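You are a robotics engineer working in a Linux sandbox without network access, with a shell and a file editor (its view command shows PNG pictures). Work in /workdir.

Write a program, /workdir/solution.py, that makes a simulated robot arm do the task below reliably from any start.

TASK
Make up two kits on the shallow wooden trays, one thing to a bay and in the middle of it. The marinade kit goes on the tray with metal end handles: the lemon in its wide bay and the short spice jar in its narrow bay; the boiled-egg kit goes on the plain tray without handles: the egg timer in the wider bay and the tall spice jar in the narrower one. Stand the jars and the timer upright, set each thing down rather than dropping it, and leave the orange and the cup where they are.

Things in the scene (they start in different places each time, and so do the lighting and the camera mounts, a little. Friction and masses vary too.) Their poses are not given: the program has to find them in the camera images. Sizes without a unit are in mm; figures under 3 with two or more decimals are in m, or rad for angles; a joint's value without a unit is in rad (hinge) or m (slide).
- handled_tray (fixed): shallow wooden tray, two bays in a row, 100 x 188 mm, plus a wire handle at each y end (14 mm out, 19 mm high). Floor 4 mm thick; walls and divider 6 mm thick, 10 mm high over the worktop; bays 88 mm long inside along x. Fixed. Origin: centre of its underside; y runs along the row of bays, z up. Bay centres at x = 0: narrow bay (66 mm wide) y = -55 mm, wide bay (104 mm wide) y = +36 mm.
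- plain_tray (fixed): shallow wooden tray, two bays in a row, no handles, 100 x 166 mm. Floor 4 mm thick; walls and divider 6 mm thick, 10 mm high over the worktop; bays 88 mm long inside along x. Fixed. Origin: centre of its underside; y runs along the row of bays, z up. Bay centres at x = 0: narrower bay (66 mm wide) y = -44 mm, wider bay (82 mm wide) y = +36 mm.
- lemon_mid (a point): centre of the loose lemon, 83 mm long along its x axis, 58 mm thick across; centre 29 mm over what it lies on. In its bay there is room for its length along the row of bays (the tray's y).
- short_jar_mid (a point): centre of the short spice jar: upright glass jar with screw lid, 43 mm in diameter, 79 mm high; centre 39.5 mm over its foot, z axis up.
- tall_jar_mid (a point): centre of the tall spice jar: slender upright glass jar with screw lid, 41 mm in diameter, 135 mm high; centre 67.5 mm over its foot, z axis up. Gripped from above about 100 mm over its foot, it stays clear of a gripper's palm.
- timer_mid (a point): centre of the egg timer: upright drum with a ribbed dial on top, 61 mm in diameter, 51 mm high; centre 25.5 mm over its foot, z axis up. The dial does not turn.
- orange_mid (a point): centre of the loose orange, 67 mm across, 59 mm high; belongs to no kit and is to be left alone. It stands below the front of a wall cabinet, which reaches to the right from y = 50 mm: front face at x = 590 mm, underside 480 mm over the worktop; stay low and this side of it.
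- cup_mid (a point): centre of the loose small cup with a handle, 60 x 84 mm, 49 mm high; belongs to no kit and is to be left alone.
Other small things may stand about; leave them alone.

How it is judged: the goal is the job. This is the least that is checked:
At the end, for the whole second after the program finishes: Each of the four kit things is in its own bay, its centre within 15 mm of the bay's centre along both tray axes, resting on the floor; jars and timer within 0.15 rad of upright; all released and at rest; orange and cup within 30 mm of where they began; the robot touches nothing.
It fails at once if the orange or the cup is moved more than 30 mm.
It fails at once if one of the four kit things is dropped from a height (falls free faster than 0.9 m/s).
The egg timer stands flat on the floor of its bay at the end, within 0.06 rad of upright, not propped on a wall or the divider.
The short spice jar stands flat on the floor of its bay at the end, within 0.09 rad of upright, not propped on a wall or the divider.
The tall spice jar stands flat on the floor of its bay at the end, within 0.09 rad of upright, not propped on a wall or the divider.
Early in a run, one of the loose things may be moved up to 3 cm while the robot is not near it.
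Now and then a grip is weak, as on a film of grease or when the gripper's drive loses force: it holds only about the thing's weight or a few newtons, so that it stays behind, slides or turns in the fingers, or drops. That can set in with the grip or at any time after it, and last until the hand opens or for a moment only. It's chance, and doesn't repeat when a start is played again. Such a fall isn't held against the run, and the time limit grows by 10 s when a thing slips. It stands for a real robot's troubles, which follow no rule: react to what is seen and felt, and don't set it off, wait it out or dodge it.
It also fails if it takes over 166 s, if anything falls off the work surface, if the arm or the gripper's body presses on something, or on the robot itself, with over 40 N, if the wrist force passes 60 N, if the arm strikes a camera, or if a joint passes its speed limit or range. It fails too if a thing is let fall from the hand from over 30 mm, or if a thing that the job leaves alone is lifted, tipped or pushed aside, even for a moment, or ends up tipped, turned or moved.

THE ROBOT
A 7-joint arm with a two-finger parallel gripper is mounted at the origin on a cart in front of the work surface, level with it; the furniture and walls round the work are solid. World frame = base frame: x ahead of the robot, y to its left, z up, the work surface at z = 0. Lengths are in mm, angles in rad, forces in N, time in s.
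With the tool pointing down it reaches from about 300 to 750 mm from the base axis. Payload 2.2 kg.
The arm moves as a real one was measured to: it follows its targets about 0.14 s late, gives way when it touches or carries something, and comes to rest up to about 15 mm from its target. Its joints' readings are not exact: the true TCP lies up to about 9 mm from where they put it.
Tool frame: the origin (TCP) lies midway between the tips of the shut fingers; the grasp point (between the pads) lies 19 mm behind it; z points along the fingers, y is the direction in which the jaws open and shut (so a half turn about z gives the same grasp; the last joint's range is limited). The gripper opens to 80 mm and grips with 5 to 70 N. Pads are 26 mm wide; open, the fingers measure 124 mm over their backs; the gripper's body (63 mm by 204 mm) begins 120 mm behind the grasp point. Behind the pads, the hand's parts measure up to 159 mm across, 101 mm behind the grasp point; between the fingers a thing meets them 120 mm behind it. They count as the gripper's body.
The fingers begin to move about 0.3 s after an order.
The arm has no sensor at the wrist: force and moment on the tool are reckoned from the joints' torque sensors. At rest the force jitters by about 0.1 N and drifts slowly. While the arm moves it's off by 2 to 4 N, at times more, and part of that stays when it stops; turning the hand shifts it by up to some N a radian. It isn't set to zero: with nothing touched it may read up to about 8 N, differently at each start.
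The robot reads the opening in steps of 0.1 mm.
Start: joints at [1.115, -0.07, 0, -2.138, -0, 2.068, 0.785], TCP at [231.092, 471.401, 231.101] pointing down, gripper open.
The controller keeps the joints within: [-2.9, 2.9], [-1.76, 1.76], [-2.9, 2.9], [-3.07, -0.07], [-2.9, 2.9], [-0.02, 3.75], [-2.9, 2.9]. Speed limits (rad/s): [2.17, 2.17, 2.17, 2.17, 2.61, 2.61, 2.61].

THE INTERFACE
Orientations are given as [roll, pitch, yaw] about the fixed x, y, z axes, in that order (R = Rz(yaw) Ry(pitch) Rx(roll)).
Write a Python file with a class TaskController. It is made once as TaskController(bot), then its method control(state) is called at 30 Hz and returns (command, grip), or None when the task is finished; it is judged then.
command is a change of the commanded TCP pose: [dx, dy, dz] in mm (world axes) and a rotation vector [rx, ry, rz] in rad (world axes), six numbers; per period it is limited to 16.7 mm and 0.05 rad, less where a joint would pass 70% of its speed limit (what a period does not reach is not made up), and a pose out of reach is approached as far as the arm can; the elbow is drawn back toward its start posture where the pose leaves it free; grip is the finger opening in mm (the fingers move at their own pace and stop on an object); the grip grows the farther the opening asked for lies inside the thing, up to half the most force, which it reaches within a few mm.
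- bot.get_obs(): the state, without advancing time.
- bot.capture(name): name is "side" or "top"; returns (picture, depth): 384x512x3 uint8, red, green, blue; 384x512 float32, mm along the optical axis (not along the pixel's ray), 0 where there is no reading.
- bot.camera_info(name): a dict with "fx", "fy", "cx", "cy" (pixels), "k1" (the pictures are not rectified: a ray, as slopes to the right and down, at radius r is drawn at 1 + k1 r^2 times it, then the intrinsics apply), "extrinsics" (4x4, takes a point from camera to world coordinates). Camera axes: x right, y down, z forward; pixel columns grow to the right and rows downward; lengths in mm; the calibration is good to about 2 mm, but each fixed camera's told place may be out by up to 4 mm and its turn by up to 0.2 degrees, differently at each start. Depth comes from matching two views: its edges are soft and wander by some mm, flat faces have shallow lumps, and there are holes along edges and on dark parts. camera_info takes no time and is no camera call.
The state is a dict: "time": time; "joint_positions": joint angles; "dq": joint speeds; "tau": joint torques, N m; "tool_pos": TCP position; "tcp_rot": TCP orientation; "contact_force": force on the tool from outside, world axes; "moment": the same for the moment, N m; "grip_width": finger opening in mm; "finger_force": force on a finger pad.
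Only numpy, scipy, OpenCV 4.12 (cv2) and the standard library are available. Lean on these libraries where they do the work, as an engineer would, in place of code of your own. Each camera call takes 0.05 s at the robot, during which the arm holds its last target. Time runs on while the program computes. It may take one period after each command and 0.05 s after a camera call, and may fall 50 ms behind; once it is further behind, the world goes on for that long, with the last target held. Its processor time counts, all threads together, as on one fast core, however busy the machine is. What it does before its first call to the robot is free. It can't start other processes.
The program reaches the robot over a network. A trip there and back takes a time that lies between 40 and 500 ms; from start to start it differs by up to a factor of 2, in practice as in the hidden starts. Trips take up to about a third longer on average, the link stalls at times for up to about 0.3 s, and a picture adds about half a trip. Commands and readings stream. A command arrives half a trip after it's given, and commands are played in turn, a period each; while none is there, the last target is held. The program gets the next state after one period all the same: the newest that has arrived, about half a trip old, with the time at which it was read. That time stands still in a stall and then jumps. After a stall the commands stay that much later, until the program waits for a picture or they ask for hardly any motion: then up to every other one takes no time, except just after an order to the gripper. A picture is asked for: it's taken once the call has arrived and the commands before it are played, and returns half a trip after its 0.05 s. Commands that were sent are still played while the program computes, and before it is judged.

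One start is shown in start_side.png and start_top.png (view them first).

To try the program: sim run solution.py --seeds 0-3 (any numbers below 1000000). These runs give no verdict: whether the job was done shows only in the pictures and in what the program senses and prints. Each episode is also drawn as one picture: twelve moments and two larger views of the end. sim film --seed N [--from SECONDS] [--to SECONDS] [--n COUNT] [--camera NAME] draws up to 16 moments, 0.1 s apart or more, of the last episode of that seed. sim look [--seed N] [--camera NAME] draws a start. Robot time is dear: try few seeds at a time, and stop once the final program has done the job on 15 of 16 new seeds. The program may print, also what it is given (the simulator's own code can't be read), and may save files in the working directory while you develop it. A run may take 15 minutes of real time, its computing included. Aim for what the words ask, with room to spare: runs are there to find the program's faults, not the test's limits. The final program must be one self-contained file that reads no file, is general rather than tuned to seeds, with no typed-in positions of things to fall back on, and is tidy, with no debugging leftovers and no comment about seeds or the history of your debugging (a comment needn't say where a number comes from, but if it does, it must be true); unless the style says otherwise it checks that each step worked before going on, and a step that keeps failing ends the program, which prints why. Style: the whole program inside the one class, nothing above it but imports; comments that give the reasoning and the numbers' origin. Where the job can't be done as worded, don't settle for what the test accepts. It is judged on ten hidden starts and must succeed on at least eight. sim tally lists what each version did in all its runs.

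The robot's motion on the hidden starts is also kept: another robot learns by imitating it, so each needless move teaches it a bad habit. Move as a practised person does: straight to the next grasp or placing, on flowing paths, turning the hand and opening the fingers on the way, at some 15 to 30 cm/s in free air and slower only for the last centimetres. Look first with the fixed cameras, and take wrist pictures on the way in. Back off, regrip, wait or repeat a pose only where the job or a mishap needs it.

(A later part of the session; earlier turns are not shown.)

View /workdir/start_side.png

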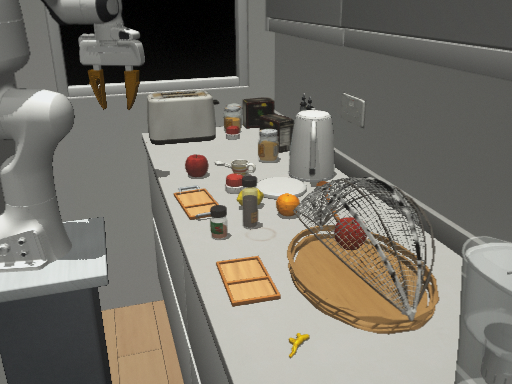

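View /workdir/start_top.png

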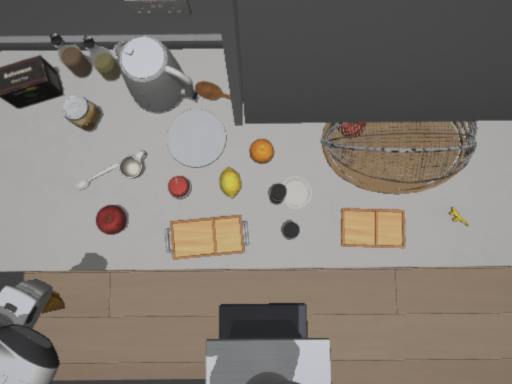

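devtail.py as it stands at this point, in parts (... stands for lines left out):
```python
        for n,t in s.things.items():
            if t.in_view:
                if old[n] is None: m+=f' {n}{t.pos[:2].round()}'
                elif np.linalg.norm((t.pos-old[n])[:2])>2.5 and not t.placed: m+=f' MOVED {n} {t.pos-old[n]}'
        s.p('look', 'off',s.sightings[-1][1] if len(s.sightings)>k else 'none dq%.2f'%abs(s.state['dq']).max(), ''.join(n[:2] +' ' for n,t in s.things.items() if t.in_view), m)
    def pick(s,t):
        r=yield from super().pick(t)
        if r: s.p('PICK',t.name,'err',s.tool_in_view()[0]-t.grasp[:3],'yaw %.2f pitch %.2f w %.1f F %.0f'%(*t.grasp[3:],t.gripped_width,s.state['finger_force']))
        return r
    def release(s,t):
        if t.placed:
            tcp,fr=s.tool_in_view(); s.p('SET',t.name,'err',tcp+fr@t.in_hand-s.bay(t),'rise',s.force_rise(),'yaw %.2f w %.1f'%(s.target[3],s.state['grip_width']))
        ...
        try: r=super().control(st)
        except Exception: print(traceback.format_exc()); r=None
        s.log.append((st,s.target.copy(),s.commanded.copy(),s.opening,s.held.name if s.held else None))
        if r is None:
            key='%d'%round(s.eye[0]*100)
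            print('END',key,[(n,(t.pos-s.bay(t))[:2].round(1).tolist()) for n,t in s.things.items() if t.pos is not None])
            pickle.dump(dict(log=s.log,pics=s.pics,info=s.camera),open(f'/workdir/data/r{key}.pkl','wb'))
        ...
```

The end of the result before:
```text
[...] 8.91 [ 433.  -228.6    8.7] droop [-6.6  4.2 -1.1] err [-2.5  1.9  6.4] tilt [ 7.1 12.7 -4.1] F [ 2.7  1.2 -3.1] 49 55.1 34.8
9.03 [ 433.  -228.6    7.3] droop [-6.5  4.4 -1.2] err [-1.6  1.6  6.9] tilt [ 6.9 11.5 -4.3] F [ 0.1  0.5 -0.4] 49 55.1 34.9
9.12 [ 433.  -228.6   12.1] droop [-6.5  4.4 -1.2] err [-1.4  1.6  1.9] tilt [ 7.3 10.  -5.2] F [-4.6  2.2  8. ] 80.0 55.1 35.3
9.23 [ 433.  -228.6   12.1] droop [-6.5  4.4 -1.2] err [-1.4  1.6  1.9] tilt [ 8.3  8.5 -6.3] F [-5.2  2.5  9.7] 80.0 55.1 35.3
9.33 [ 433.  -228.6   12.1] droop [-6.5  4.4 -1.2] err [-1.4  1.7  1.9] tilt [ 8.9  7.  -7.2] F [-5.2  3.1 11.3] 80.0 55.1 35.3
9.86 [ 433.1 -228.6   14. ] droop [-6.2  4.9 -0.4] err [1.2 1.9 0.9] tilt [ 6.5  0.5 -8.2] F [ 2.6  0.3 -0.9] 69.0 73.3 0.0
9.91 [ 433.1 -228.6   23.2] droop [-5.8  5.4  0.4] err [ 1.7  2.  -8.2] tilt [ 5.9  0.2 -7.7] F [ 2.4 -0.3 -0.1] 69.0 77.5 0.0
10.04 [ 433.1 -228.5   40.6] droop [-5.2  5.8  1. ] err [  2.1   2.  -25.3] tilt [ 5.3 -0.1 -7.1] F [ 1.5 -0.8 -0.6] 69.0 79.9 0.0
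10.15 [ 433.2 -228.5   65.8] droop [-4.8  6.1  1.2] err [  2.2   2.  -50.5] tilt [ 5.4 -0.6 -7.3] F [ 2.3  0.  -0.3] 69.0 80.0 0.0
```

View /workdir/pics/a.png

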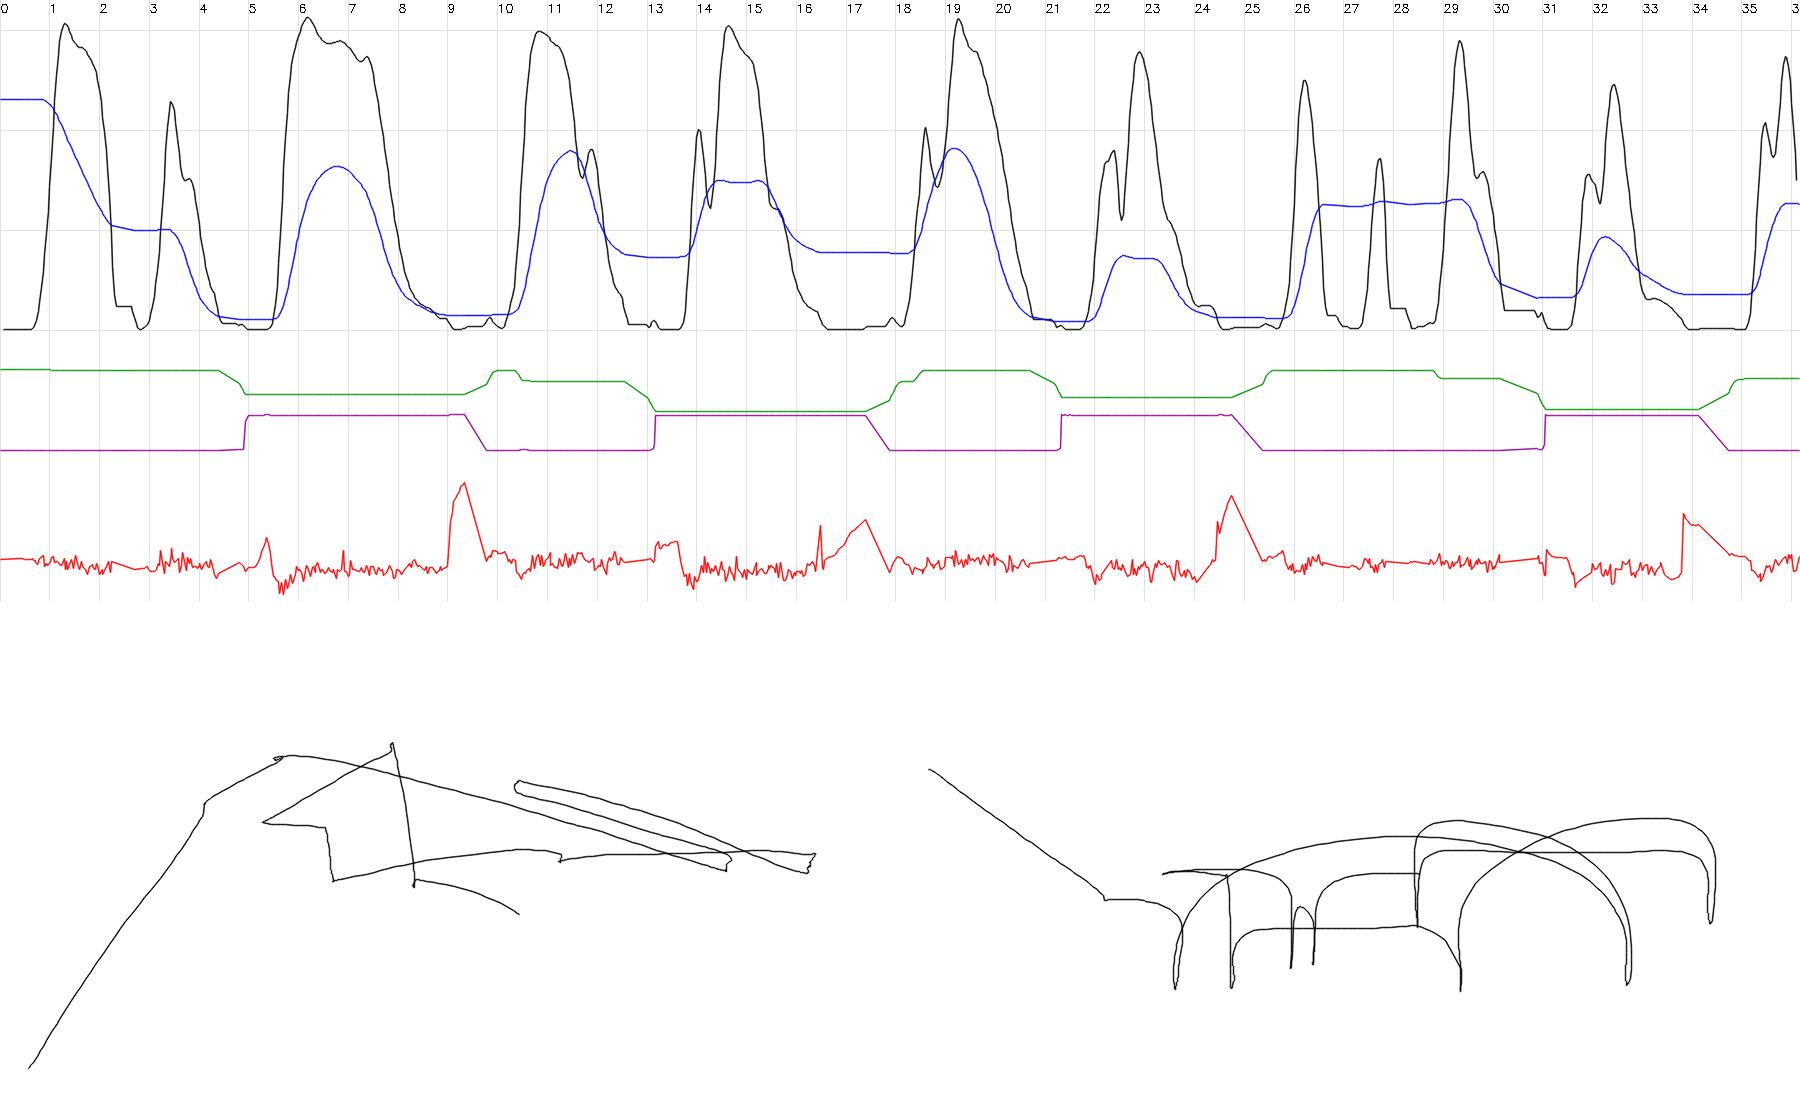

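```bash
cd /workdir; cat > an6.py <<'E'
import numpy as np, pickle, glob
np.set_printoptions(precision=1,suppress=True,linewidth=200)
for f in sorted(glob.glob('data/r*')):
    d=pickle.load(open(f,'rb')); L=d['log']; prev=L[0][1]
    print(f)
    for i,n,pic,st,held in d['pics'][1:]:
        tg,cm=L[i-1][1],L[i-1][2]; a=np.arctan2(tg[1],tg[0]); A=np.array([[np.cos(a),np.sin(a),0],[-np.sin(a),np.cos(a),0],[0,0,1]])
        j=i-1
        if held and L[i-1][3]>st['grip_width'] or held and L[i-1][3]>65:
            j=i-10; st=L[j][0]; cm=L[j-10][2]; k='set '
        else: k='pick' if held else 'look'
        print('  ',k,held,'travel',A@(tg-prev)[:3],'dAz %.2f dYaw %.2f'%(a-np.arctan2(prev[1],prev[0]),tg[3]-prev[3]),'D',A@(st['tool_pos']-cm[:3]),'droop',A@(tg-cm)[:3]); prev=tg
    w=[(l[4],round(l[0]['grip_width'],1),round(l[0]['finger_force'])) for l in L if l[4] and l[3]<50 and l[0]['finger_force']>1]
    print([x for k,x in enumerate(w) if k==0 or x!=w[k-1]])
E
python3 an6.py
```

```text
data/r34200.pkl
   look None travel [ 119.5 -276.2 -101.6] dAz -0.55 dYaw 0.00 D [-6.2 -2.8 -1.7] droop [-0.  -0.   0.2]
   pick short jar travel [ 37.9 -93.5 -99.4] dAz -0.17 dYaw 0.00 D [-5.4 -1.  -0.5] droop [-4.2 -2.5 -0.6]
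   set  short jar travel [-164.8 -111.9    4.8] dAz -0.19 dYaw 0.00 D [-3.3  1.5  1. ] droop [-1.8  2.6 -1.6]
   pick tall jar travel [  44.7 -145.    38.1] dAz -0.35 dYaw 0.00 D [-0.9  0.1  1.7] droop [-1.3  1.5  0.9]
   set  tall jar travel [ 140.2 -210.3    3.3] dAz -0.50 dYaw 0.00 D [-9.3  0.4 -1. ] droop [-9.2  0.3 -3.1]
   pick lemon travel [101.5 298.  -68.7] dAz 0.60 dYaw -1.18 D [-5.4  0.5  0.5] droop [-2.1  1.6  0.4]
   set  lemon travel [-32.4 222.6   1.5] dAz 0.43 dYaw 1.51 D [-9.3 -0.9  5.2] droop [-6.1 -1.1  3.1]
   look None travel [90.  12.2 91.2] dAz 0.03 dYaw 0.00 D [-2.7  1.  -3.6] droop [ 2.4 -0.8  0.4]
   pick timer travel [  39.9 -106.5  -92.2] dAz -0.20 dYaw -0.40 D [-6.1 -3.1  0.1] droop [-5.6 -3.5 -2.7]
   set  timer travel [  61.1 -378.5    4.4] dAz -0.72 dYaw 0.00 D [-7.3  1.1  3.5] droop [-4.4  0.2  1.4]
   look None travel [-87.  -74.   89.8] dAz -0.15 dYaw 0.00 D [-2.7  5.3  1.4] droop [0.7 1.3 1.2]
[('short jar', 54.4, 1), ('short jar', 40.6, 35), ('short jar', 40.3, 26), ('short jar', 41.0, 14), ('short jar', 41.3, 11), ('short jar', 39.9, 35), ('tall jar', 40.8, 1), ('tall jar', 38.1, 35), ('tall jar', 38.0, 35), ('lemon', 55.1, 2), ('lemon', 52.0, 24), ('lemon', 50.8, 35), ('timer', 56.9, 6), ('timer', 54.0, 35), ('timer', 53.9, 35), ('timer', 54.0, 35)]
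data/r35523.pkl
   look None travel [ 141.7 -284.3 -129.5] dAz -0.57 dYaw 0.00 D [-6.  -2.6 -1.7] droop [-0.  -0.   0.3]
   pick timer travel [  7.8 -86.7 -91.3] dAz -0.15 dYaw -0.21 D [-2.5 -1.2  0.1] droop [-2.5 -3.6 -0.9]
   set  timer travel [ 115.9 -449.3    2.5] dAz -0.88 dYaw 0.00 D [-9.3  1.2  1.2] droop [-6.9  0.6 -1.1]
   pick tall jar travel [ 77.1 214.3  61.1] dAz 0.45 dYaw 0.00 D [-0.5  1.7  1. ] droop [-1.1  2.   1.5]
   set  tall jar travel [ 104.6 -286.7    2.1] dAz -0.59 dYaw 0.00 D [-10.4  -0.5   6. ] droop [-8.5 -0.2  4. ]
   pick lemon travel [-28.3 249.3 -67.7] dAz 0.48 dYaw -0.57 D [-6.   0.2  1.3] droop [-2.2  0.7  0.7]
   set  lemon travel [ 70.8 218.3   2.6] dAz 0.51 dYaw 1.09 D [-9.4 -0.2  3.8] droop [-7.7  0.5  1. ]
   look None travel [ 51.4  -9.6 117. ] dAz -0.02 dYaw 0.00 D [-3.6 -4.2 -1. ] droop [ 3.7 -3.2  1.9]
   look None travel [26.8 54.   0.3] dAz 0.11 dYaw 0.00 D [-3.  -2.9 -2.2] droop [-2.1 -2.6 -0.7]
   pick short jar travel [  50.9 -144.9  -97.5] dAz -0.27 dYaw 0.00 D [-5.5  5.4 -0.3] droop [-3.9  0.9 -2.3]
   set  short jar travel [-141.8   10.3    3.8] dAz 0.02 dYaw 0.00 D [-2.7  1.9  3. ] droop [-1.6  1.3  0.5]
   look None travel [ -30.2 -110.8   97.4] dAz -0.26 dYaw 0.00 D [ 3.4 -1.2 -4.1] droop [1.  0.  1.4]
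[('timer', 55.3, 28), ('timer', 55.1, 35), ('tall jar', 41.7, 2), ('tall jar', 40.1, 6), ('tall jar', 38.7, 35), ('lemon', 55.1, 1), ('lemon', 52.6, 35), ('short jar', 56.2, 1), ('short jar', 42.0, 5), ('short jar', 40.7, 35)]
data/r35748.pkl
   look None travel [  58.  -233.8  -45.7] dAz -0.46 dYaw 0.00 D [-6.2  2.2 -2. ] droop [0.  0.  0.1]
   pick tall jar travel [  76.1 -140.1 -110.2] dAz -0.27 dYaw 0.00 D [-0.3 -1.2  0.2] droop [-1.4 -2.1 -1.3]
   set  tall jar travel [-145.5  -64.6    2.7] dAz -0.11 dYaw 0.00 D [-2.1  2.2  1.1] droop [-1.7  3.  -1.2]
   look None travel [87.9 48.  22.6] dAz 0.11 dYaw 0.00 D [-4.  -5.9 -4.5] droop [1.6 1.  0.9]
   pick timer travel [  40.5 -111.1  -90.8] dAz -0.21 dYaw 0.00 D [-6.2 -1.5  0.5] droop [-5.6 -2.5 -3. ]
   set  timer travel [-65.5 145.9   5.5] dAz 0.27 dYaw 0.00 D [-7.6  0.   1.2] droop [-5.5 -0.1 -1.2]
   pick short jar travel [  32.2 -252.7   15.6] dAz -0.58 dYaw 0.00 D [-2.9  0.7  1.4] droop [-1.5  0.9  0.8]
   set  short jar travel [ 179.3 -215.1    3.7] dAz -0.53 dYaw 0.00 D [-9.8  1.  -1. ] droop [-9.9  0.1 -3. ]
   pick lemon travel [ 79.8 301.4 -25.7] dAz 0.59 dYaw -1.29 D [-6.3  0.8  0.6] droop [-2.7  1.9  1.3]
   set  lemon travel [   2.9 -235.3    1.3] dAz -0.46 dYaw -1.26 D [-9.4  3.2  1. ] droop [-6.8  3.1 -1.2]
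   look None travel [  24.8 -160.2  100.1] dAz -0.34 dYaw -0.00 D [-2.7  0.1 -3.2] droop [-0.   0.9  1.4]
[('tall jar', 40.1, 5), ('tall jar', 38.7, 35), ('timer', 57.7, 2), ('timer', 55.4, 35), ('timer', 55.3, 35), ('short jar', 42.0, 5), ('short jar', 40.6, 35), ('lemon', 54.3, 7), ('lemon', 52.8, 35)]
```

```bash
cd /workdir; cp solution.py v1.py; python3 - <<'E'
s=open('solution.py').read()
def rep(a,b):
    global s
    assert s.count(a)==1,a
    s=s.replace(a,b)
def between(a,b,new):
    global s
    assert s.count(a)==1 and s.count(b)==1,(a,b)
    i=s.index(a); j=s.index(b); s=s[:i]+new+s[j:]

rep('''    CAP_BACK, CAP_RADIUS = 385.3, 32.7
''','''    CAP_BACK, CAP_RADIUS = 385.3, 32.7
    # Measured from where things ended up, in mm outward from the base and to the
    # left: the TCP's offset from the line below the cap, and the part of its
    # offset from the arm's reading that swings round with the arm.
    CAP_TO_TCP, ARM_OFFSET = (-3.0, 0.0), (-5.0, 1.5)
''')
rep('''    TRIES = 4
''','''    TRIES = 4
    EARLY = 7.0  # s; a thing last seen before this may have been moved since
''')
rep('''        self.things = {name: SimpleNamespace(name=name, pos=None, heading=0.0, in_view=False,
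                                             placed=False, checked=False, tries=0, **sizes)
                       for name, sizes in self.KIT.items()}
''','''        # `pos` is on the surface under a thing's middle; `heading` is the lemon's
        # long axis, or the way a toppled thing's top points.
        self.things = {name: SimpleNamespace(name=name, pos=None, heading=0.0, toppled=False, lost=False,
                                             in_view=False, known=False, placed=False, checked=False,
                                             tries=0, **sizes)
                       for name, sizes in self.KIT.items()}
''')
rep('''        self.sightings = []    ''','''        self.first_heights = None                           # the same at the start
        self.sightings = []    ''')

between('    def make_kits(self):','    # ------------------------------------------------------------------- moving','''    def make_kits(self):
        self.look()
        for thing in self.things.values():
            if thing.pos is None:
                raise RuntimeError(f"the {thing.name} is not to be seen")
        while True:
            waiting = [t for t in self.things.values() if not t.placed]
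            unchecked = [t for t in self.things.values() if not t.checked]
            if waiting:
                yield from self.move_to_bay(self.next_thing(waiting))
            elif unchecked:
                yield from self.get_sight_of(unchecked)
            else:
                print("Both kits are made up.")
                return

    def next_thing(self, waiting):
        """The first of the shortest and lowest round, preferring one that is easy to take now."""
        def cost(order):
            places = {t.name: t.pos for t in self.things.values()}
            hand, total = self.here()[:3], bother[order[0].name]
            for thing in order:
                start, end = places.pop(thing.name), self.bay(thing)
                leg, hurdle = (end - start)[:2], 0
                for name, place in places.items():
                    away = (place - start)[:2]
                    away = away - leg * np.clip(away @ leg / (leg @ leg + 1), 0, 1)
                    if np.hypot(*away) < 65:
                        hurdle = max(hurdle, self.things[name].height)
                total += np.linalg.norm((start - hand)[:2]) + np.hypot(*leg) + 2 * hurdle
                hand = places[thing.name] = end
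            return total

        def bay_taken(thing):
            return any(np.linalg.norm(t.pos - self.bay(thing)) < (self.extent(t)[0] + thing.length) / 2
                       for t in waiting if t is not thing)

        bother = {t.name: 200 * self.plan_grasp(t)[1] + 300 * (not t.known) + 1e4 * bay_taken(t)
                  for t in waiting}
        return min(itertools.permutations(waiting), key=cost)[0]

    def move_to_bay(self, thing):
        thing.tries += 1
        if thing.tries > self.TRIES:
            raise RuntimeError(f"the {thing.name} is not in its bay after {self.TRIES} tries")
        # The first grasp needs a look on the way in, which measures the hand as well.
        if not (thing.known and self.sightings):
            yield from self.get_sight_of([thing], then=thing.pos)
        if (yield from self.pick(thing)) and (yield from self.place(thing)):
            return

        # It may have gone anywhere near, and may have knocked the others.
        thing.lost = True
        for other in self.things.values():
            other.known = other.checked = False
        self.opening = self.jaw_gap(thing)
        self.held = None
        yield from self.get_sight_of([thing])
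        for _ in range(8):
            before = thing.pos
            self.look()
            if thing.in_view and np.linalg.norm(thing.pos - before) < 2:
                return
            if not thing.in_view:
                thing.lost = True
                yield from self.get_sight_of([thing])
            yield
        raise RuntimeError(f"the {thing.name} keeps rolling")

    def get_sight_of(self, things, then=None):
        """Goes where the arm leaves the things in view and looks; farther off if that fails."""
        for spare in (70, 180, 400) if any(t.lost for t in things) else (25, 70, 180, 400):
            yield from self.follow(self.plan_path(self.viewpoint(things, spare, then)))
            yield from self.wait(0.2)  # the arm's lag, so that the picture shows it at rest
            self.look()
            for thing in things:
                thing.lost = not thing.in_view
            if all(t.in_view for t in things) and self.sightings:
                return
        missing = [t.name for t in things if not t.in_view] or ["wrist"]
        raise RuntimeError(f"the {' and the '.join(missing)} cannot be found in a state to be gripped")

    def pick(self, thing):
        # Far inside the thing: that gives the full grip, and a loss shows plainly in the opening.
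        shut = 0.4 * thing.width

        def on_the_way():
            # The fingers start 0.3 s after the order, which is what the last 10 mm take.
            if np.linalg.norm(self.here()[:3] - pose[:3]) < 10:
                self.opening = shut
            return self.force_rise()[2] > 8

        pose, cost = self.plan_grasp(thing)
        if cost > 50:
            raise RuntimeError(f"there is no room for the hand at the {thing.name}")
        self.opening = self.jaw_gap(thing)
        if (yield from self.follow(self.plan_path(pose), arrive=45, stop=on_the_way)):
            print(f"The fingers met something on the way to the {thing.name}.")
            self.ease_off()
            yield from self.let_go(thing)
            return False

        self.opening, self.held = shut, thing
        yield from self.wait(0.25)
        self.look()
        for _ in range(3):
            yield from self.wait(1.2, until=lambda: self.gripping() or self.hand_is_empty())
            if self.gripping() or self.hand_is_empty():
                break
            print(f"The grip on the {thing.name} is weak; gripping again.")
            yield from self.let_go(thing)
            self.opening = shut
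        if not self.gripping():
            print(f"The fingers did not get hold of the {thing.name}.")
            yield from self.let_go(thing)
            return False

        # The jaws centre the thing between them; along the pads it stays where it was.
        tcp = self.tool_in_view()[0]
        thing.grasp, thing.gripped_width = pose, self.state["grip_width"]
        thing.foot_in_hand = (self.foot(thing) - tcp) @ self.frame(pose) * [1, 0, 1]
        thing.shape_in_hand = (self.shape(thing) - tcp) @ self.frame(pose)
        return True

    def place(self, thing):
        def interrupted():
            return self.hand_is_empty() or self.touched_down(pose)

        def caution():
            # After the grip has wavered the thing may hang lower, and meet the floor early.
            nonlocal wavered
            wavered |= self.state["finger_force"] < 25 or abs(self.state["grip_width"] - thing.gripped_width) > 1.5
            return 60.0 if wavered and np.linalg.norm(self.here()[:3] - pose[:3]) < 75 else np.inf

        wavered = False
        pose = self.plan_set_down(thing)
        # The floor's height is known to about 3 mm, so aim that far below it.
        path = self.plan_path(pose - [0, 0, 3, 0, 0])
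        ended = yield from self.follow(path, arrive=30, stop=interrupted, limit=caution)
        # Feel on for the floor, slowly, as the force is known about 0.4 s late.
        for _ in range(45):
            if ended:
                break
            self.target[2] -= 12 * self.DT
            self.learn_droop()
            yield
            ended = interrupted()
        if self.hand_is_empty():
            print(f"The {thing.name} slipped out of the fingers.")
            thing.pos = np.r_[self.tool_in_view()[0][:2], 0]
            return False
        if not ended:
            raise RuntimeError(f"the floor of the {thing.name}'s bay cannot be felt")

        self.ease_off()
        thing.pos, thing.toppled = self.bay(thing), False
        thing.heading += pose[3] - thing.grasp[3]
        thing.placed, thing.checked = True, False
        # The fingers are slow to start, which leaves time for a picture.
        self.opening = self.jaw_gap(thing)
        yield from self.wait(0.15)
        self.look()
        self.held = None
        yield from self.let_go(thing)
        return True

    def let_go(self, thing):
        self.opening = self.jaw_gap(thing)
        yield from self.wait(0.5 if self.held else 0)  # an order to shut may still be on its way
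        if not (yield from self.wait(2.5, until=lambda: self.state["grip_width"] > thing.width + 6)):
            raise RuntimeError("the gripper does not open")

    # ------------------------------------------------------------------ feeling

    def gripping(self):
        """The full grip is 35 N, under which the soft fingers read up to 7 mm narrow."""
        return self.state["finger_force"] > 25 and not self.hand_is_empty()

    def hand_is_empty(self):
        return self.state["grip_width"] < 0.5 * self.held.width

    def force_rise(self):
        """The force's change over the last half second; its zero drifts with the pose."""
        forces = np.array([s["contact_force"] for s in self.recent])
        if len(forces) < 20:
            return np.zeros(3)
        return forces[-3:].mean(0) - np.median(forces[-20:-7], axis=0)

    def touched_down(self, pose):
        above = self.tool_in_view()[0] - pose[:3]
        if np.hypot(*above[:2]) > 15 or above[2] > 70 or self.tool_velocity()[2] > 5:
            return False
        # Moving alone shifts the force by up to 4 N, so ask for more while the floor is far.
        return self.force_rise()[2] > (3.5 if above[2] < 6 else 6)

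    def ease_off(self):
        """Takes back the part of the command that presses on something."""
        self.target[2] = self.state["tool_pos"][2] - 1

    def tool_velocity(self):
        old, new = self.recent[-min(4, len(self.recent))], self.recent[-1]
        return (new["tool_pos"] - old["tool_pos"]) / max(new["time"] - old["time"], self.DT)

''')

between('    def hand_offset(self, place):','    def here(self):','''    @staticmethod
    def about_base(place, offset):
        """An offset given outward from the base and to the left, in world axes."""
        x, y = place[:2] / np.linalg.norm(place[:2])
        return np.array([x * offset[0] - y * offset[1], y * offset[0] + x * offset[1], 0])

    def hand_offset(self, place):
        """Where the camera sees the TCP, less where the arm reads it, near a place."""
        offset = self.about_base(place, self.ARM_OFFSET)
        if not self.sightings:
            return offset
        places, rests = map(np.array, zip(*self.sightings))
        weights = 1 / (np.sum((places[:, :2] - place[:2]) ** 2, axis=1) + 100.0 ** 2) ** 2
        return offset + weights @ rests / weights.sum()

''')
rep("# (place, hand offset seen there)","# (place, hand offset there beyond ARM_OFFSET)")
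rep('''        if len(self.recent) < 4:
            return
        old, new = self.recent[-4], self.recent[-1]
        speed = np.linalg.norm((new["tool_pos"] - old["tool_pos"])[:2]) / (new["time"] - old["time"])
        if speed > 60:
''','''        if np.hypot(*self.tool_velocity()[:2]) > 60:
''')
rep('away = new["tool_pos"] - self.droop','away = self.state["tool_pos"] - self.droop')
between('    def follow(self','    # ----------------------------------------------------------------- planning','''    def follow(self, path, arrive=None, stop=lambda: False, limit=lambda: np.inf):
        """Runs along a path, landing at `arrive` mm/s and no faster than `limit()`.

        True if `stop()` ended it early.
        """
        ends = np.array([self.hand_offset(self.target), self.hand_offset(path[-1])])
        share = np.linspace(0, 1, len(path))[:, None]
        path = path - np.c_[ends[0] + share * (ends[1] - ends[0]), np.zeros((len(path), 2))]

        # Turning counts as distance. The last joint also has to undo the arm's swing.
        legs = np.diff(path, axis=0)
        swing = np.diff(np.arctan2(path[:, 1], path[:, 0]))
        turns = np.hypot(np.maximum(np.abs(legs[:, 3]), np.abs(legs[:, 3] - swing)), 1.5 * legs[:, 4])
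        lengths = np.maximum(np.linalg.norm(legs[:, :3], axis=1), turns * self.SPEED / self.TURN_RATE) + 1e-6
        bend = np.linalg.norm(np.diff(legs[:, :3] / lengths[:, None], axis=0), axis=1) / lengths[1:]
        speed = np.minimum(self.SPEED, np.sqrt(1.3 * self.ACCEL / (bend + 1e-6)))
        # One swell of speed a move: no spurt before the first bend or after the last.
        middle = len(speed) // 2
        speed = np.r_[0, np.minimum.accumulate(speed[:middle][::-1])[::-1], np.minimum.accumulate(speed[middle:]), 0]
        if arrive:
            left = np.r_[np.cumsum(lengths[::-1])[::-1], 0]
            speed = np.minimum(speed, arrive + 3.0 * np.maximum(left - 8, 0))
        for i, length in enumerate(lengths):
            speed[i + 1] = min(speed[i + 1], np.sqrt(speed[i] ** 2 + 2 * self.ACCEL * length))
        for i, length in reversed(list(enumerate(lengths))):
            speed[i] = min(speed[i], np.sqrt(speed[i + 1] ** 2 + 1.4 * self.ACCEL * length))
        times = np.r_[0, np.cumsum(2 * lengths / (speed[1:] + speed[:-1]))]

        time = 0.0
        while time < times[-1]:
            if stop():
                return True
            time += self.DT * min(1.0, limit() / (np.interp(time, times, speed) + 1e-6))
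            self.target = np.array([np.interp(time, times, axis) for axis in path.T])
            self.learn_droop()
            yield
        return False

''')
between('    def outline(self, thing):','    def height_maps','''    @staticmethod
    def extent(thing):
        """Length along the heading, and height, as the thing now rests."""
        return (thing.height, thing.width) if thing.toppled else (thing.length, thing.height)

    def shape(self, thing):
        """Points round a thing: 16 on its footprint, then 16 at its top."""
        length, height = self.extent(thing)
        angles = np.linspace(0, 2 * np.pi, 16, endpoint=False)
        ring = np.c_[np.cos(angles), np.sin(angles), np.zeros(16)]
        if thing.toppled:
            ring /= np.abs(ring).max(1, keepdims=True)  # a cylinder on its side is square in plan
        ring = thing.pos + Rotation.from_euler("z", thing.heading).apply(ring * [length / 2, thing.width / 2, 0])
        return np.r_[ring, ring + [0, 0, height]]

    @staticmethod
    def foot(thing):
        """The middle of the face that the thing is to stand on."""
        if not thing.toppled:
            return thing.pos
        half = thing.height / 2
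        return thing.pos + [-half * np.cos(thing.heading), -half * np.sin(thing.heading), thing.width / 2]

''')
rep('''                cells = ((thing.pos + self.outline(thing))[:, :2] - self.MAP_ORIGIN) / self.CELL
                shape = np.zeros_like(heights)
                cv2.fillConvexPoly(shape, np.round(cells[:, ::-1]).astype(np.int32),
                                   float(thing.pos[2] + thing.height))
                heights = np.maximum(heights, shape)
''','''                top = self.shape(thing)[16:]
                cells = np.round((top[:, :2] - self.MAP_ORIGIN) / self.CELL).astype(np.int32)
                alone = cv2.fillConvexPoly(np.zeros_like(heights), cells[:, ::-1].copy(), float(top[0, 2]))
                heights = np.maximum(heights, alone)
''')
between('    def cabinet_room(self, poses):','    def plan_path','''    @staticmethod
    def wrist(poses):
        """The middle of the wrist's top, which a ball of 50 mm radius covers."""
        lean = np.sin(poses[:, 4])
        return poses[:, :3] + 360 * np.c_[lean * np.cos(poses[:, 3]), lean * np.sin(poses[:, 3]), np.cos(poses[:, 4])]

    def cabinet_room(self, poses):
        return np.linalg.norm(np.maximum((self.CABINET - self.wrist(poses)) * [1, -1, 1], 0), axis=1) - 50

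    def pose_costs(self, poses, thing):
        """How bad each pose is for the open hand; over 50 is out of the question."""
        points = self.hand_points(self.jaw_gap(thing))
        tight = sum(self.lowest(poses, points, heights) > poses[:, 2]
                    for heights in self.height_maps(without=thing))
        above = poses + [0, 0, thing.height - thing.tip + 45, 0, 0]
        # The task's reach is 300 to 750 mm; it is the wrist that has to be within it.
        reach = np.linalg.norm(self.wrist(poses)[:, :2], axis=1)
        stretch = np.maximum(np.abs(reach - 510) - 130, 0) / 80
        return (np.array([0, 1.0, 3.0, 100.0])[tight] + np.maximum(18 - self.cabinet_room(above), 0)
                + stretch ** 8 + stretch + 0.5 * np.abs(poses[:, 3] - self.target[3]) + 2 * np.abs(poses[:, 4]))

    def yaws(self, place, heading=None):
        """Yaws that the last joint can take: along a heading, either way, or else a spread of all."""
        if heading is None:
            yaws = np.r_[self.target[3], np.arange(-2.1, 3.4, 0.15)]
        else:
            yaws = heading % np.pi + np.pi * np.arange(-1, 2)
        # From the start pose and the joint's range follow -2.1 to 3.7 rad from the arm's bearing.
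        turned = yaws - np.arctan2(place[1], place[0])
        return yaws[(turned > -1.5) & (turned < 2.6)]

    def plan_grasp(self, thing):
        """The best grasp, and its cost."""
        poses = []
        if thing.toppled:
            # Leaning toward its top, so that the quarter turn upright leaves the hand leaning the other way.
            axis = np.array([np.cos(thing.heading), np.sin(thing.heading), 0])
            middle = self.foot(thing) + axis * (thing.tip + 12)
            for yaw in self.yaws(thing.pos, thing.heading):
                for lean in (0.45, 0.6, 0.75, 0.9):
                    pose = np.r_[middle, yaw, lean * np.sign(np.cos(yaw - thing.heading))]
                    # As far past the axis as leaves the pads' corners 6 mm over the surface.
                    past = min(15, (thing.width / 2 - 6 - 13 * np.sin(lean)) / np.cos(lean))
                    pose[:3] += past * self.frame(pose)[:, 2]
                    poses.append(pose)
        else:
            # Leaning about the jaw axis keeps the wrist from the cabinet and the thing upright.
            poses = [np.r_[thing.pos + [0, 0, thing.tip], yaw, pitch]
                     for yaw in self.yaws(thing.pos, thing.heading if thing.length > thing.width else None)
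                     for pitch in (0, -0.07, -0.14, -0.22, 0.07, 0.14, 0.22)]
        poses = np.array(poses)
        costs = self.pose_costs(poses, thing)
        if thing.toppled:
            costs += 4 * (np.pi / 2 - np.abs(poses[:, 4]))  # the lean that is left for setting it down
        return poses[costs.argmin()], costs.min()

    def plan_set_down(self, thing):
        bay, (yaw, pitch) = self.bay(thing), thing.grasp[3:]
        if thing.toppled:
            pitch -= np.sign(pitch) * np.pi / 2
        # The lemon's length goes along the row of bays; the round things can go any way.
        row = self.trays[thing.tray][1] + np.pi / 2
        yaws = self.yaws(bay, row + yaw - thing.heading if thing.length > thing.width else None)
        poses = np.array([[0, 0, 0, yaw, pitch] for yaw in yaws])
        for pose in poses:
            pose[:3] = bay - self.frame(pose) @ thing.foot_in_hand
        return poses[self.pose_costs(poses, thing).argmin()]

''')
rep('''            foot = self.held.in_hand + self.outline(self.held) @ self.frame(self.held.grasp)
            points = np.r_[points, foot, [self.held.in_hand]]
''','''            points = np.r_[points, self.held.shape_in_hand]
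''')
rep("self.held.pos[2] + self.held.height - 5)","self.held.pos[2] + self.extent(self.held)[1] - 5)")
rep('''            cost = (np.linalg.norm(np.diff(path[:, :3], axis=0), axis=1).sum() + 0.5 * abs(bow)
                    + 50 * max(15 - self.cabinet_room(path).min(), 0))
''','''            cost = (np.linalg.norm(np.diff(path[:, :3], axis=0), axis=1).sum() + 0.4 * abs(bow) + path[:, 2].max()
                    + 50 * max(15 - self.cabinet_room(path).min(), 0))
''')
rep("straight in plan unless a bow is shorter or spares the cabinet.","straight in plan unless a bow is lower or spares the cabinet.")
rep("max(t.pos[2] + t.height for t in things) + 50)","max(self.shape(t)[-1, 2] for t in things) + 50)")
rep("- thing.length / 2\n","- self.extent(thing)[0] / 2\n")
rep("sight = thing.pos + [0, 0, thing.height / 2] - self.eye","sight = self.shape(thing).mean(0) - self.eye")
rep('''        offset = cap + self.CAP_BACK * frame[:, 2] - self.state["tool_pos"]
''','''        seen = cap + self.CAP_BACK * frame[:, 2] + self.about_base(tcp, self.CAP_TO_TCP)
        offset = seen - self.state["tool_pos"] - self.about_base(tcp, self.ARM_OFFSET)
''')
rep("expected = tcp - self.CAP_BACK * frame[:, 2]","expected = tcp - self.about_base(tcp, self.CAP_TO_TCP) - self.CAP_BACK * frame[:, 2]")
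between('    def find_things(self, view):','    def measure_coloured','''    def find_things(self, view):
        raised = view.worktop & (view.height > 15) & (view.height < 160)
        strong = view.saturation > 100
        # The lemon's hue is 23 to 31 and the orange's 14 to 22; the lids are black.
        view.colour = {"lemon": strong & (view.hue > 19) & (view.hue < 38),
                       "timer": strong & ((view.hue < 8) | (view.hue > 172))}
        black = raised & (view.value < 90) & (view.saturation < 60)
        for thing in self.things.values():
            if thing is self.held:
                found = []
            elif thing.name in view.colour:
                found = [self.measure_coloured(view, thing, patch)
                         for patch in self.patches(raised & view.colour[thing.name], 180, 650)]
            else:
                found = [self.measure_jar(view, thing, patch)
                         for patch in self.patches(black & (np.abs(view.height - thing.height) < 14), 80, 320)]
            self.take_best(thing, found, toppled=False)

        # One that is not seen standing may have toppled: it is then something new on the worktop.
        for thing in self.things.values():
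            if (thing.lost or thing.toppled) and not (thing.in_view or thing is self.held or thing.name == "lemon"):
                new = raised & (view.height - self.first_heights > 18) & (view.height > thing.width / 2)
                for other in self.things.values():
                    if other.in_view:
                        new &= ~self.silhouette(self.shape(other), 1)
                found = [self.measure_toppled(view, thing, patch) for patch in self.patches(new, 200, 1300)]
                self.take_best(thing, found, toppled=True)

    def take_best(self, thing, found, toppled):
        found = [f for f in found if f is not None]
        thing.in_view = bool(found)
        if not found:
            thing.known &= self.state["time"] > self.EARLY and thing.seen_at > self.EARLY
            return
        _, xy, thing.heading = min(found, key=lambda f: f[0])
        thing.pos, thing.toppled = np.r_[xy, self.support(xy)], toppled
        thing.known, thing.lost, thing.seen_at = True, False, self.state["time"]
        # Within 9 mm of the middle even the timer, the tightest fit, clears the walls.
        off = Rotation.from_euler("z", -self.trays[thing.tray][1]).apply(thing.pos - self.bay(thing))
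        thing.placed = thing.checked = np.abs(off[:2]).max() < (9 if thing.name == "timer" else 11) and not toppled

''')
rep("thing.known &= self.state[\"time\"] > self.EARLY and thing.seen_at > self.EARLY","thing.known &= thing.seen_at > self.EARLY")
rep("tries=0, **sizes)","seen_at=0.0, tries=0, **sizes)")
rep('''    def map_clutter(self, view, holes):''','''    def measure_toppled(self, view, thing, patch):
        """(misfit, place, heading of its top) if the patch is the whole thing on its side."""
        if view.hidden[patch].any():
            return None
        base = self.support(np.median(view.cloud[patch][:, :2], axis=0))
        level = base + thing.width / 2
        points = self.on_plane(patch, level)
        centre = points.mean(0)
        if thing.name == "timer":
            red = view.colour["timer"][patch]
            if not 0.2 < red.mean() < 0.75:
                return None
            axis = points[red].mean(0) - points[~red].mean(0)
            axis /= np.linalg.norm(axis)
        else:
            # The black lid is followed by a pale band of empty glass; the foot is not.
            def contrast(way):
                along = thing.height / 2 - np.array([[6, 9, 12], [22, 25, 28]])
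                lid, glass = self.sample(view.grey, np.r_[centre, level + 15] + along[..., None] * np.r_[way, 0])
                return glass.mean() - 2 * lid.mean()

            axis = np.linalg.eigh(np.cov(points.T))[1][:, 1]
            axis = max((axis, -axis), key=contrast)
        # A rectangle's side is sqrt(12) times its points' spread.
        sides = np.sqrt(12) * np.std(points @ np.c_[axis, [-axis[1], axis[0]]], axis=0)
        sizes = np.r_[sides, np.percentile(view.height[patch], 85) - base]
        misfit = np.abs(sizes - [thing.height, thing.width, thing.width]).max()
        return (misfit, centre, np.arctan2(axis[1], axis[0])) if misfit < 16 else None

    def map_clutter(self, view, holes):''')
rep('''                foot = thing.pos + self.outline(thing)
                covered = self.silhouette(np.r_[foot, foot + [0, 0, thing.height]], 3)
''','''                covered = self.silhouette(self.shape(thing), 3)
''')
rep('''        # Below 14 mm there''','''        if self.first_heights is None:
            self.first_heights = cv2.dilate(np.maximum(self.clutter[..., 2], 0), np.ones((3, 3)))
        # Below 14 mm there''')
open('solution.py','w').write(s)

s=open('devtail.py').read()
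between('    def release(s,t):','    def control','''    def ease_off(s):
        t=s.held
        if t:
            tcp,fr=s.tool_in_view(); s.p('SET',t.name,'err',tcp+fr@t.foot_in_hand-s.bay(t),'rise',s.force_rise(),'yaw %.2f %.2f w %.1f'%(*s.target[3:],s.state['grip_width']))
        super().ease_off()
''')
rep("and not t.placed: m+=f' MOVED {n} {t.pos-old[n]}'","and not t.placed: m+=f' MOVED {n} {t.pos-old[n]} toppled={t.toppled} {t.heading:.2f}'")
rep("        if r is None:\n","""        w=st['finger_force']
        if s.held and s.opening<30 and hasattr(s.held,'grasp') and s.fprev>30 and w<30: s.p('WEAK',s.held.name,w,st['tool_pos'])
        s.fprev=w
        if r is None:
""")
rep("s.ev=[]","s.fprev=0")
open('devtail.py','w').write(s)
E
export OMP_NUM_THREADS=1 OPENBLAS_NUM_THREADS=1; python3 off.py | grep -v '^    *\[' | cut -c1-120; sh mk.sh; time sim run dev.py --seeds 3-6
```

```text
0 0.132 {'plain': (array([ 429.3, -270.6]), np.float64(6.149314723925974)), 'handled': (array([419.3, 140.9]), np.float6
     short jar [480.  300.  129.    1.1   0. ] [(array([538.1, -21.3,  10. ,  -0. ,  -0.1]), np.float64(0.72206474610544
1 0.072 {'plain': (array([413.3, 133.8]), np.float64(6.184626775241825)), 'handled': (array([ 409.1, -287. ]), np.float6
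     timer [440.  120.  101.    1.1   0. ] [(array([420.4, -71.6,  10. ,  -0.1,   0. ]), np.float64(0.6043928165176223))
2 0.129 {'handled': (array([ 413.4, -278.4]), np.float64(0.13353142968879103)), 'plain': (array([415.9, 163.7]), np.floa
     timer [440.  220.  110.    1.1   0. ] [(array([534.9, -20.3,  10. ,  -0.2,  -0.1]), np.float64(0.7869259461946775))
3 0.123 {'plain': (array([ 435.6, -263.8]), np.float64(0.06475151201650894)), 'handled': (array([423.7, 139.1]), np.floa
     tall jar [440.  120.  185.    1.1   0. ] [(array([443.5, -57.2,  10. ,   0.3,   0. ]), np.float64(0.389595389121185
4 0.097 {'plain': (array([422. , 154.4]), np.float64(6.145213189531143)), 'handled': (array([ 405.7, -283.9]), np.float6
     short jar [460.  200.  129.    1.1   0. ] [(array([543.2, 229.5,  10. ,  -0. ,   0. ]), np.float64(0.57654834782316
5 0.112 {'plain': (array([ 421. , -282.9]), np.float64(6.18358361504284)), 'handled': (array([420.5, 146.5]), np.float64
     lemon [480.  320.  108.    1.1   0. ] [(array([557.8, 224.2,  10. ,  -0. ,   0. ]), np.float64(0.5812562942413128))
seed 3: ran (32.73 s, 0.48 s of it while the program computed)
  peaks (forces smoothed over 0.04 s; joint_speed as a share of its limit): {'wrist_N': 10.35, 'joint_speed': 0.45}
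  printed:
    0.4 look off none dq0.00 le sh ti ta   lemon[420. -72.] short jar[547. 101.] timer[531. -17.] tall jar[561. 210.]
    3.1 look off [ 1.8 -2.6  0.7] le ti  
    5.5 look off [ 2.2 -0.3  0.2] ta  
    5.5 PICK timer err [0.7 3.2 0. ] yaw 1.11 pitch -0.07 w 55.7 F 35
    7.9 SET timer err [-3.8 -3.5  0. ] rise [-2.  -1.   3.7] yaw 1.11 -0.07 w 55.7
    8.5 look off [-0.3 -2.4  2.2] le sh ta   MOVED lemon [-20.3   0.8   0. ] toppled=False 3.07
    11.5 look off [ 0.6 -0.3 -0.1] le sh  
    11.5 PICK tall jar err [ 0.9  1.4 -2. ] yaw 1.11 pitch 0.00 w 38.8 F 35
    14.1 SET tall jar err [-1.6  0.9 -0.1] rise [-1.8  0.4  4.3] yaw 1.11 0.00 w 38.7
    14.5 look off [ 2.  -1.5  1.2] le  
    17.7 look off [ 0.6 -0.6  0.1] le  
    17.7 PICK short jar err [-2.2  0.6  0.4] yaw 1.11 pitch 0.07 w 40.7 F 35
    21.2 SET short jar err [-2.4  1.9  0.1] rise [-2.9  1.2  4. ] yaw 1.11 0.07 w 40.6
    21.7 look off [ 2.  -2.1  0.7] le ti  
    25.4 look off [ 2.1 -2.7  2.2] sh ti ta  
    25.4 PICK lemon err [-3.8 -0.4  2.5] yaw -0.06 pitch 0.00 w 52.7 F 35
    28.4 SET lemon err [-1.4  0.4 -0.3] rise [-0.9  1.5  5. ] yaw -1.54 0.00 w 52.7
    28.9 look off [ 2.4 -2.1  0.6] ti ta  
    31.2 look off none dq0.02 le sh ti ta  
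    Both kits are made up.
    END 35748 [('lemon', [0.4, -0.2]), ('short jar', [3.5, 2.7]), ('timer', [-0.4, 0.6]), ('tall jar', [-1.5, -2.0])]
seed 4: ran (31.62 s, 0.48 s of it while the program computed)
  peaks (forces smoothed over 0.04 s; joint_speed as a share of its limit): {'wrist_N': 10.04, 'joint_speed': 0.45}
  printed:
    0.2 look off none dq0.00 le sh ti ta   lemon[558. 224.] short jar[550.  91.] timer[426. -53.] tall jar[531.  -6.]
    2.5 look off [-1.2 -0.5  0.5] le sh ti ta  
    5.4 look off [-3.7  2.4  0.6] sh ti ta  
    5.4 PICK lemon err [-3.7  3.5  0.3] yaw -0.05 pitch 0.00 w 52.4 F 35
    8.3 SET lemon err [-2.6  0.8 -0.8] rise [-2.   0.9  5.7] yaw 1.44 0.00 w 52.4
    8.8 look off [-1.9  1.8  1.6] sh ti ta  
    11.6 look off [-3.5  1.8 -0.4] ti ta  
    11.6 PICK short jar err [-0.4  0.5 -0.1] yaw 1.44 pitch 0.07 w 40.6 F 34
    13.8 SET short jar err [-1.9 -0.3  0.2] rise [-2.8 -1.1  6.5] yaw 1.44 0.07 w 40.6
    14.2 look off [-1.7  1.7  1. ] ti ta  
    17.2 look off [-2.4  2.9  0.2] le  
    17.2 PICK tall jar err [1.6 0.6 0.3] yaw 1.35 pitch -0.14 w 38.7 F 35
    20.0 SET tall jar err [-5.9  4.2  0.2] rise [-1.8  3.   4.5] yaw 1.35 -0.14 w 38.6
    20.4 look off [-2.6  5.3  1.8] le sh ti  
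    23.8 look off [-2.5  1.9  1.7] le ta  
    23.8 PICK timer err [-2.9 -0.3  2.1] yaw 1.35 pitch 0.00 w 55.6 F 35
    27.0 SET timer err [-0.7  0.2  0.6] rise [-2.1  0.2  4.7] yaw 1.35 0.00 w 55.6
    27.5 look off [-2.8  3.3  1. ] le sh  
    30.1 look off [-2.1  2.5  1.1] le sh ti  
    Both kits are made up.
    END 35926 [('lemon', [-2.6, 4.5]), ('short jar', [-2.0, -1.3]), ('timer', [-0.4, -2.1]), ('tall jar', [1.0, 4.6])]
seed 5: ran (36.35 s, 0.39 s of it while the program computed)
  peaks (forces smoothed over 0.04 s; joint_speed as a share of its limit): {'wrist_N': 10.11, 'joint_speed': 0.57}
  printed:
    0.5 look off none dq0.00 le sh ti ta   lemon[544. 229.] short jar[542. 104.] timer[540.  -9.] tall jar[441. -60.]
    2.9 look off [ 1.3 -0.5  1.2] sh ti ta   MOVED short jar [ 18.7 -14.2   0. ] toppled=False 0.00
    5.3 look off [-0.5  1.4  0.5] ti ta  
    5.3 PICK short jar err [-3.1  2.9 -0.2] yaw 1.50 pitch 0.07 w 40.6 F 35
    9.4 SET short jar err [-2.4  1.8  0. ] rise [-1.9  1.9  7. ] yaw 1.50 0.07 w 40.6
    10.1 look off [0.2 2.2 1.9] le ti ta  
    13.4 look off [1.  0.9 2.1] le sh  
    13.4 PICK tall jar err [ 1.3 -0.3  2.5] yaw 1.50 pitch 0.00 w 38.6 F 35
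    15.9 SET tall jar err [-1.9  1.3 -0.9] rise [-1.6  0.8  3.6] yaw 1.50 0.00 w 38.6
    16.5 look off [0.7 0.8 0.7] le sh ti  
    19.7 look off [-0.2  2.1  1.4] le sh  
    19.7 PICK timer err [-0.3  1.5 -0.3] yaw 1.20 pitch -0.14 w 55.7 F 35
    19.8 WEAK timer 23.593585063508726 [545.1 -11.2   8.5]
    23.7 SET timer err [-0.6  0.6  0.9] rise [-1.6 -1.6  4. ] yaw 1.20 -0.14 w 53.8
    24.2 look off [0.8 0.7 1.3] sh  
    27.9 look off [-0.6  0.7  1.2] sh  
    27.9 PICK lemon err [-0.7  0.1  0.7] yaw -0.05 pitch 0.00 w 50.9 F 35
    31.9 SET lemon err [-1.2  2.7  0.1] rise [-2.   0.7  3.5] yaw 1.51 0.00 w 50.9
    32.4 look off [0.3 2.6 0.6] ti ta  
    34.8 look off none dq0.03 le ti ta  
    Both kits are made up.
    END 33305 [('lemon', [2.4, 1.6]), ('short jar', [2.4, 3.7]), ('timer', [-1.8, 1.7]), ('tall jar', [-3.5, 0.2])]
seed 6: ran (34.66 s, 0.42 s of it while the program computed)
  peaks (forces smoothed over 0.04 s; joint_speed as a share of its limit): {'wrist_N': 12.93, 'joint_speed': 0.46}
  printed:
    0.5 look off none dq0.00 le sh ti ta   lemon[422. -79.] short jar[542. -13.] timer[538. 109.] tall jar[539. 209.]
    2.8 look off [ 1.7 -0.2  4.6] le sh ti ta  
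    5.2 look off [-0.3  0.9  3. ] le sh ti   MOVED lemon [-17.8  -9.1   0. ] toppled=False 2.72
    5.2 PICK tall jar err [-0.4  1.9 -0.3] yaw 1.11 pitch 0.00 w 38.7 F 35
    8.9 SET tall jar err [-5.8  3.8  0.4] rise [-1.9  0.3  3.9] yaw 1.11 0.00 w 38.6
    9.5 look off [1.7 1.2 3.2] le sh ti  
    13.7 look off [ 2.1 -1.   2.6] sh ti ta  
    13.7 PICK lemon err [-3.1 -0.2  0.8] yaw -0.43 pitch 0.00 w 52.6 F 35
    17.3 SET lemon err [-6.8 -1.6  1.5] rise [-3.5  1.1  3.7] yaw 1.59 0.00 w 52.6
    18.2 look off [-1.5 -0.3  1.8] sh ti ta  
    21.4 look off [1.4 0.4 3.5] ta  
    21.4 PICK short jar err [-1.9  3.1  0.1] yaw 2.10 pitch 0.14 w 40.5 F 35
    23.8 SET short jar err [-3.8 -0.9 -1.5] rise [-2.2  0.4  3.8] yaw 2.10 0.14 w 40.5
    24.4 look off [ 1.6 -0.4  4.4] ta  
    27.3 look off [0.9 0.5 2.1] ta  
    27.3 PICK timer err [-1.5  0.2 -0. ] yaw 2.10 pitch 0.00 w 55.6 F 35
    30.2 SET timer err [-2.3  3.9  0.1] rise [-2.1  1.2  5.9] yaw 2.10 0.00 w 55.6
    30.8 look off [2.5 0.3 2.9] le sh  
    33.1 look off [ 2.4 -2.1  2.9] le sh ti ta  
    Both kits are made up.
    END 34171 [('lemon', [3.2, -0.2]), ('short jar', [-1.5, -2.3]), ('timer', [2.0, 0.6]), ('tall jar', [4.0, 4.3])]
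seed 3 drawn, picture: /workdir/pics/film_15_3.png
seed 4 drawn, picture: /workdir/pics/film_15_4.png
seed 5 drawn, picture: /workdir/pics/film_15_5.png
seed 6 drawn, picture: /workdir/pics/film_15_6.png
4 run

real	4m5.479s
user	0m0.092s
sys	0m0.009s
```

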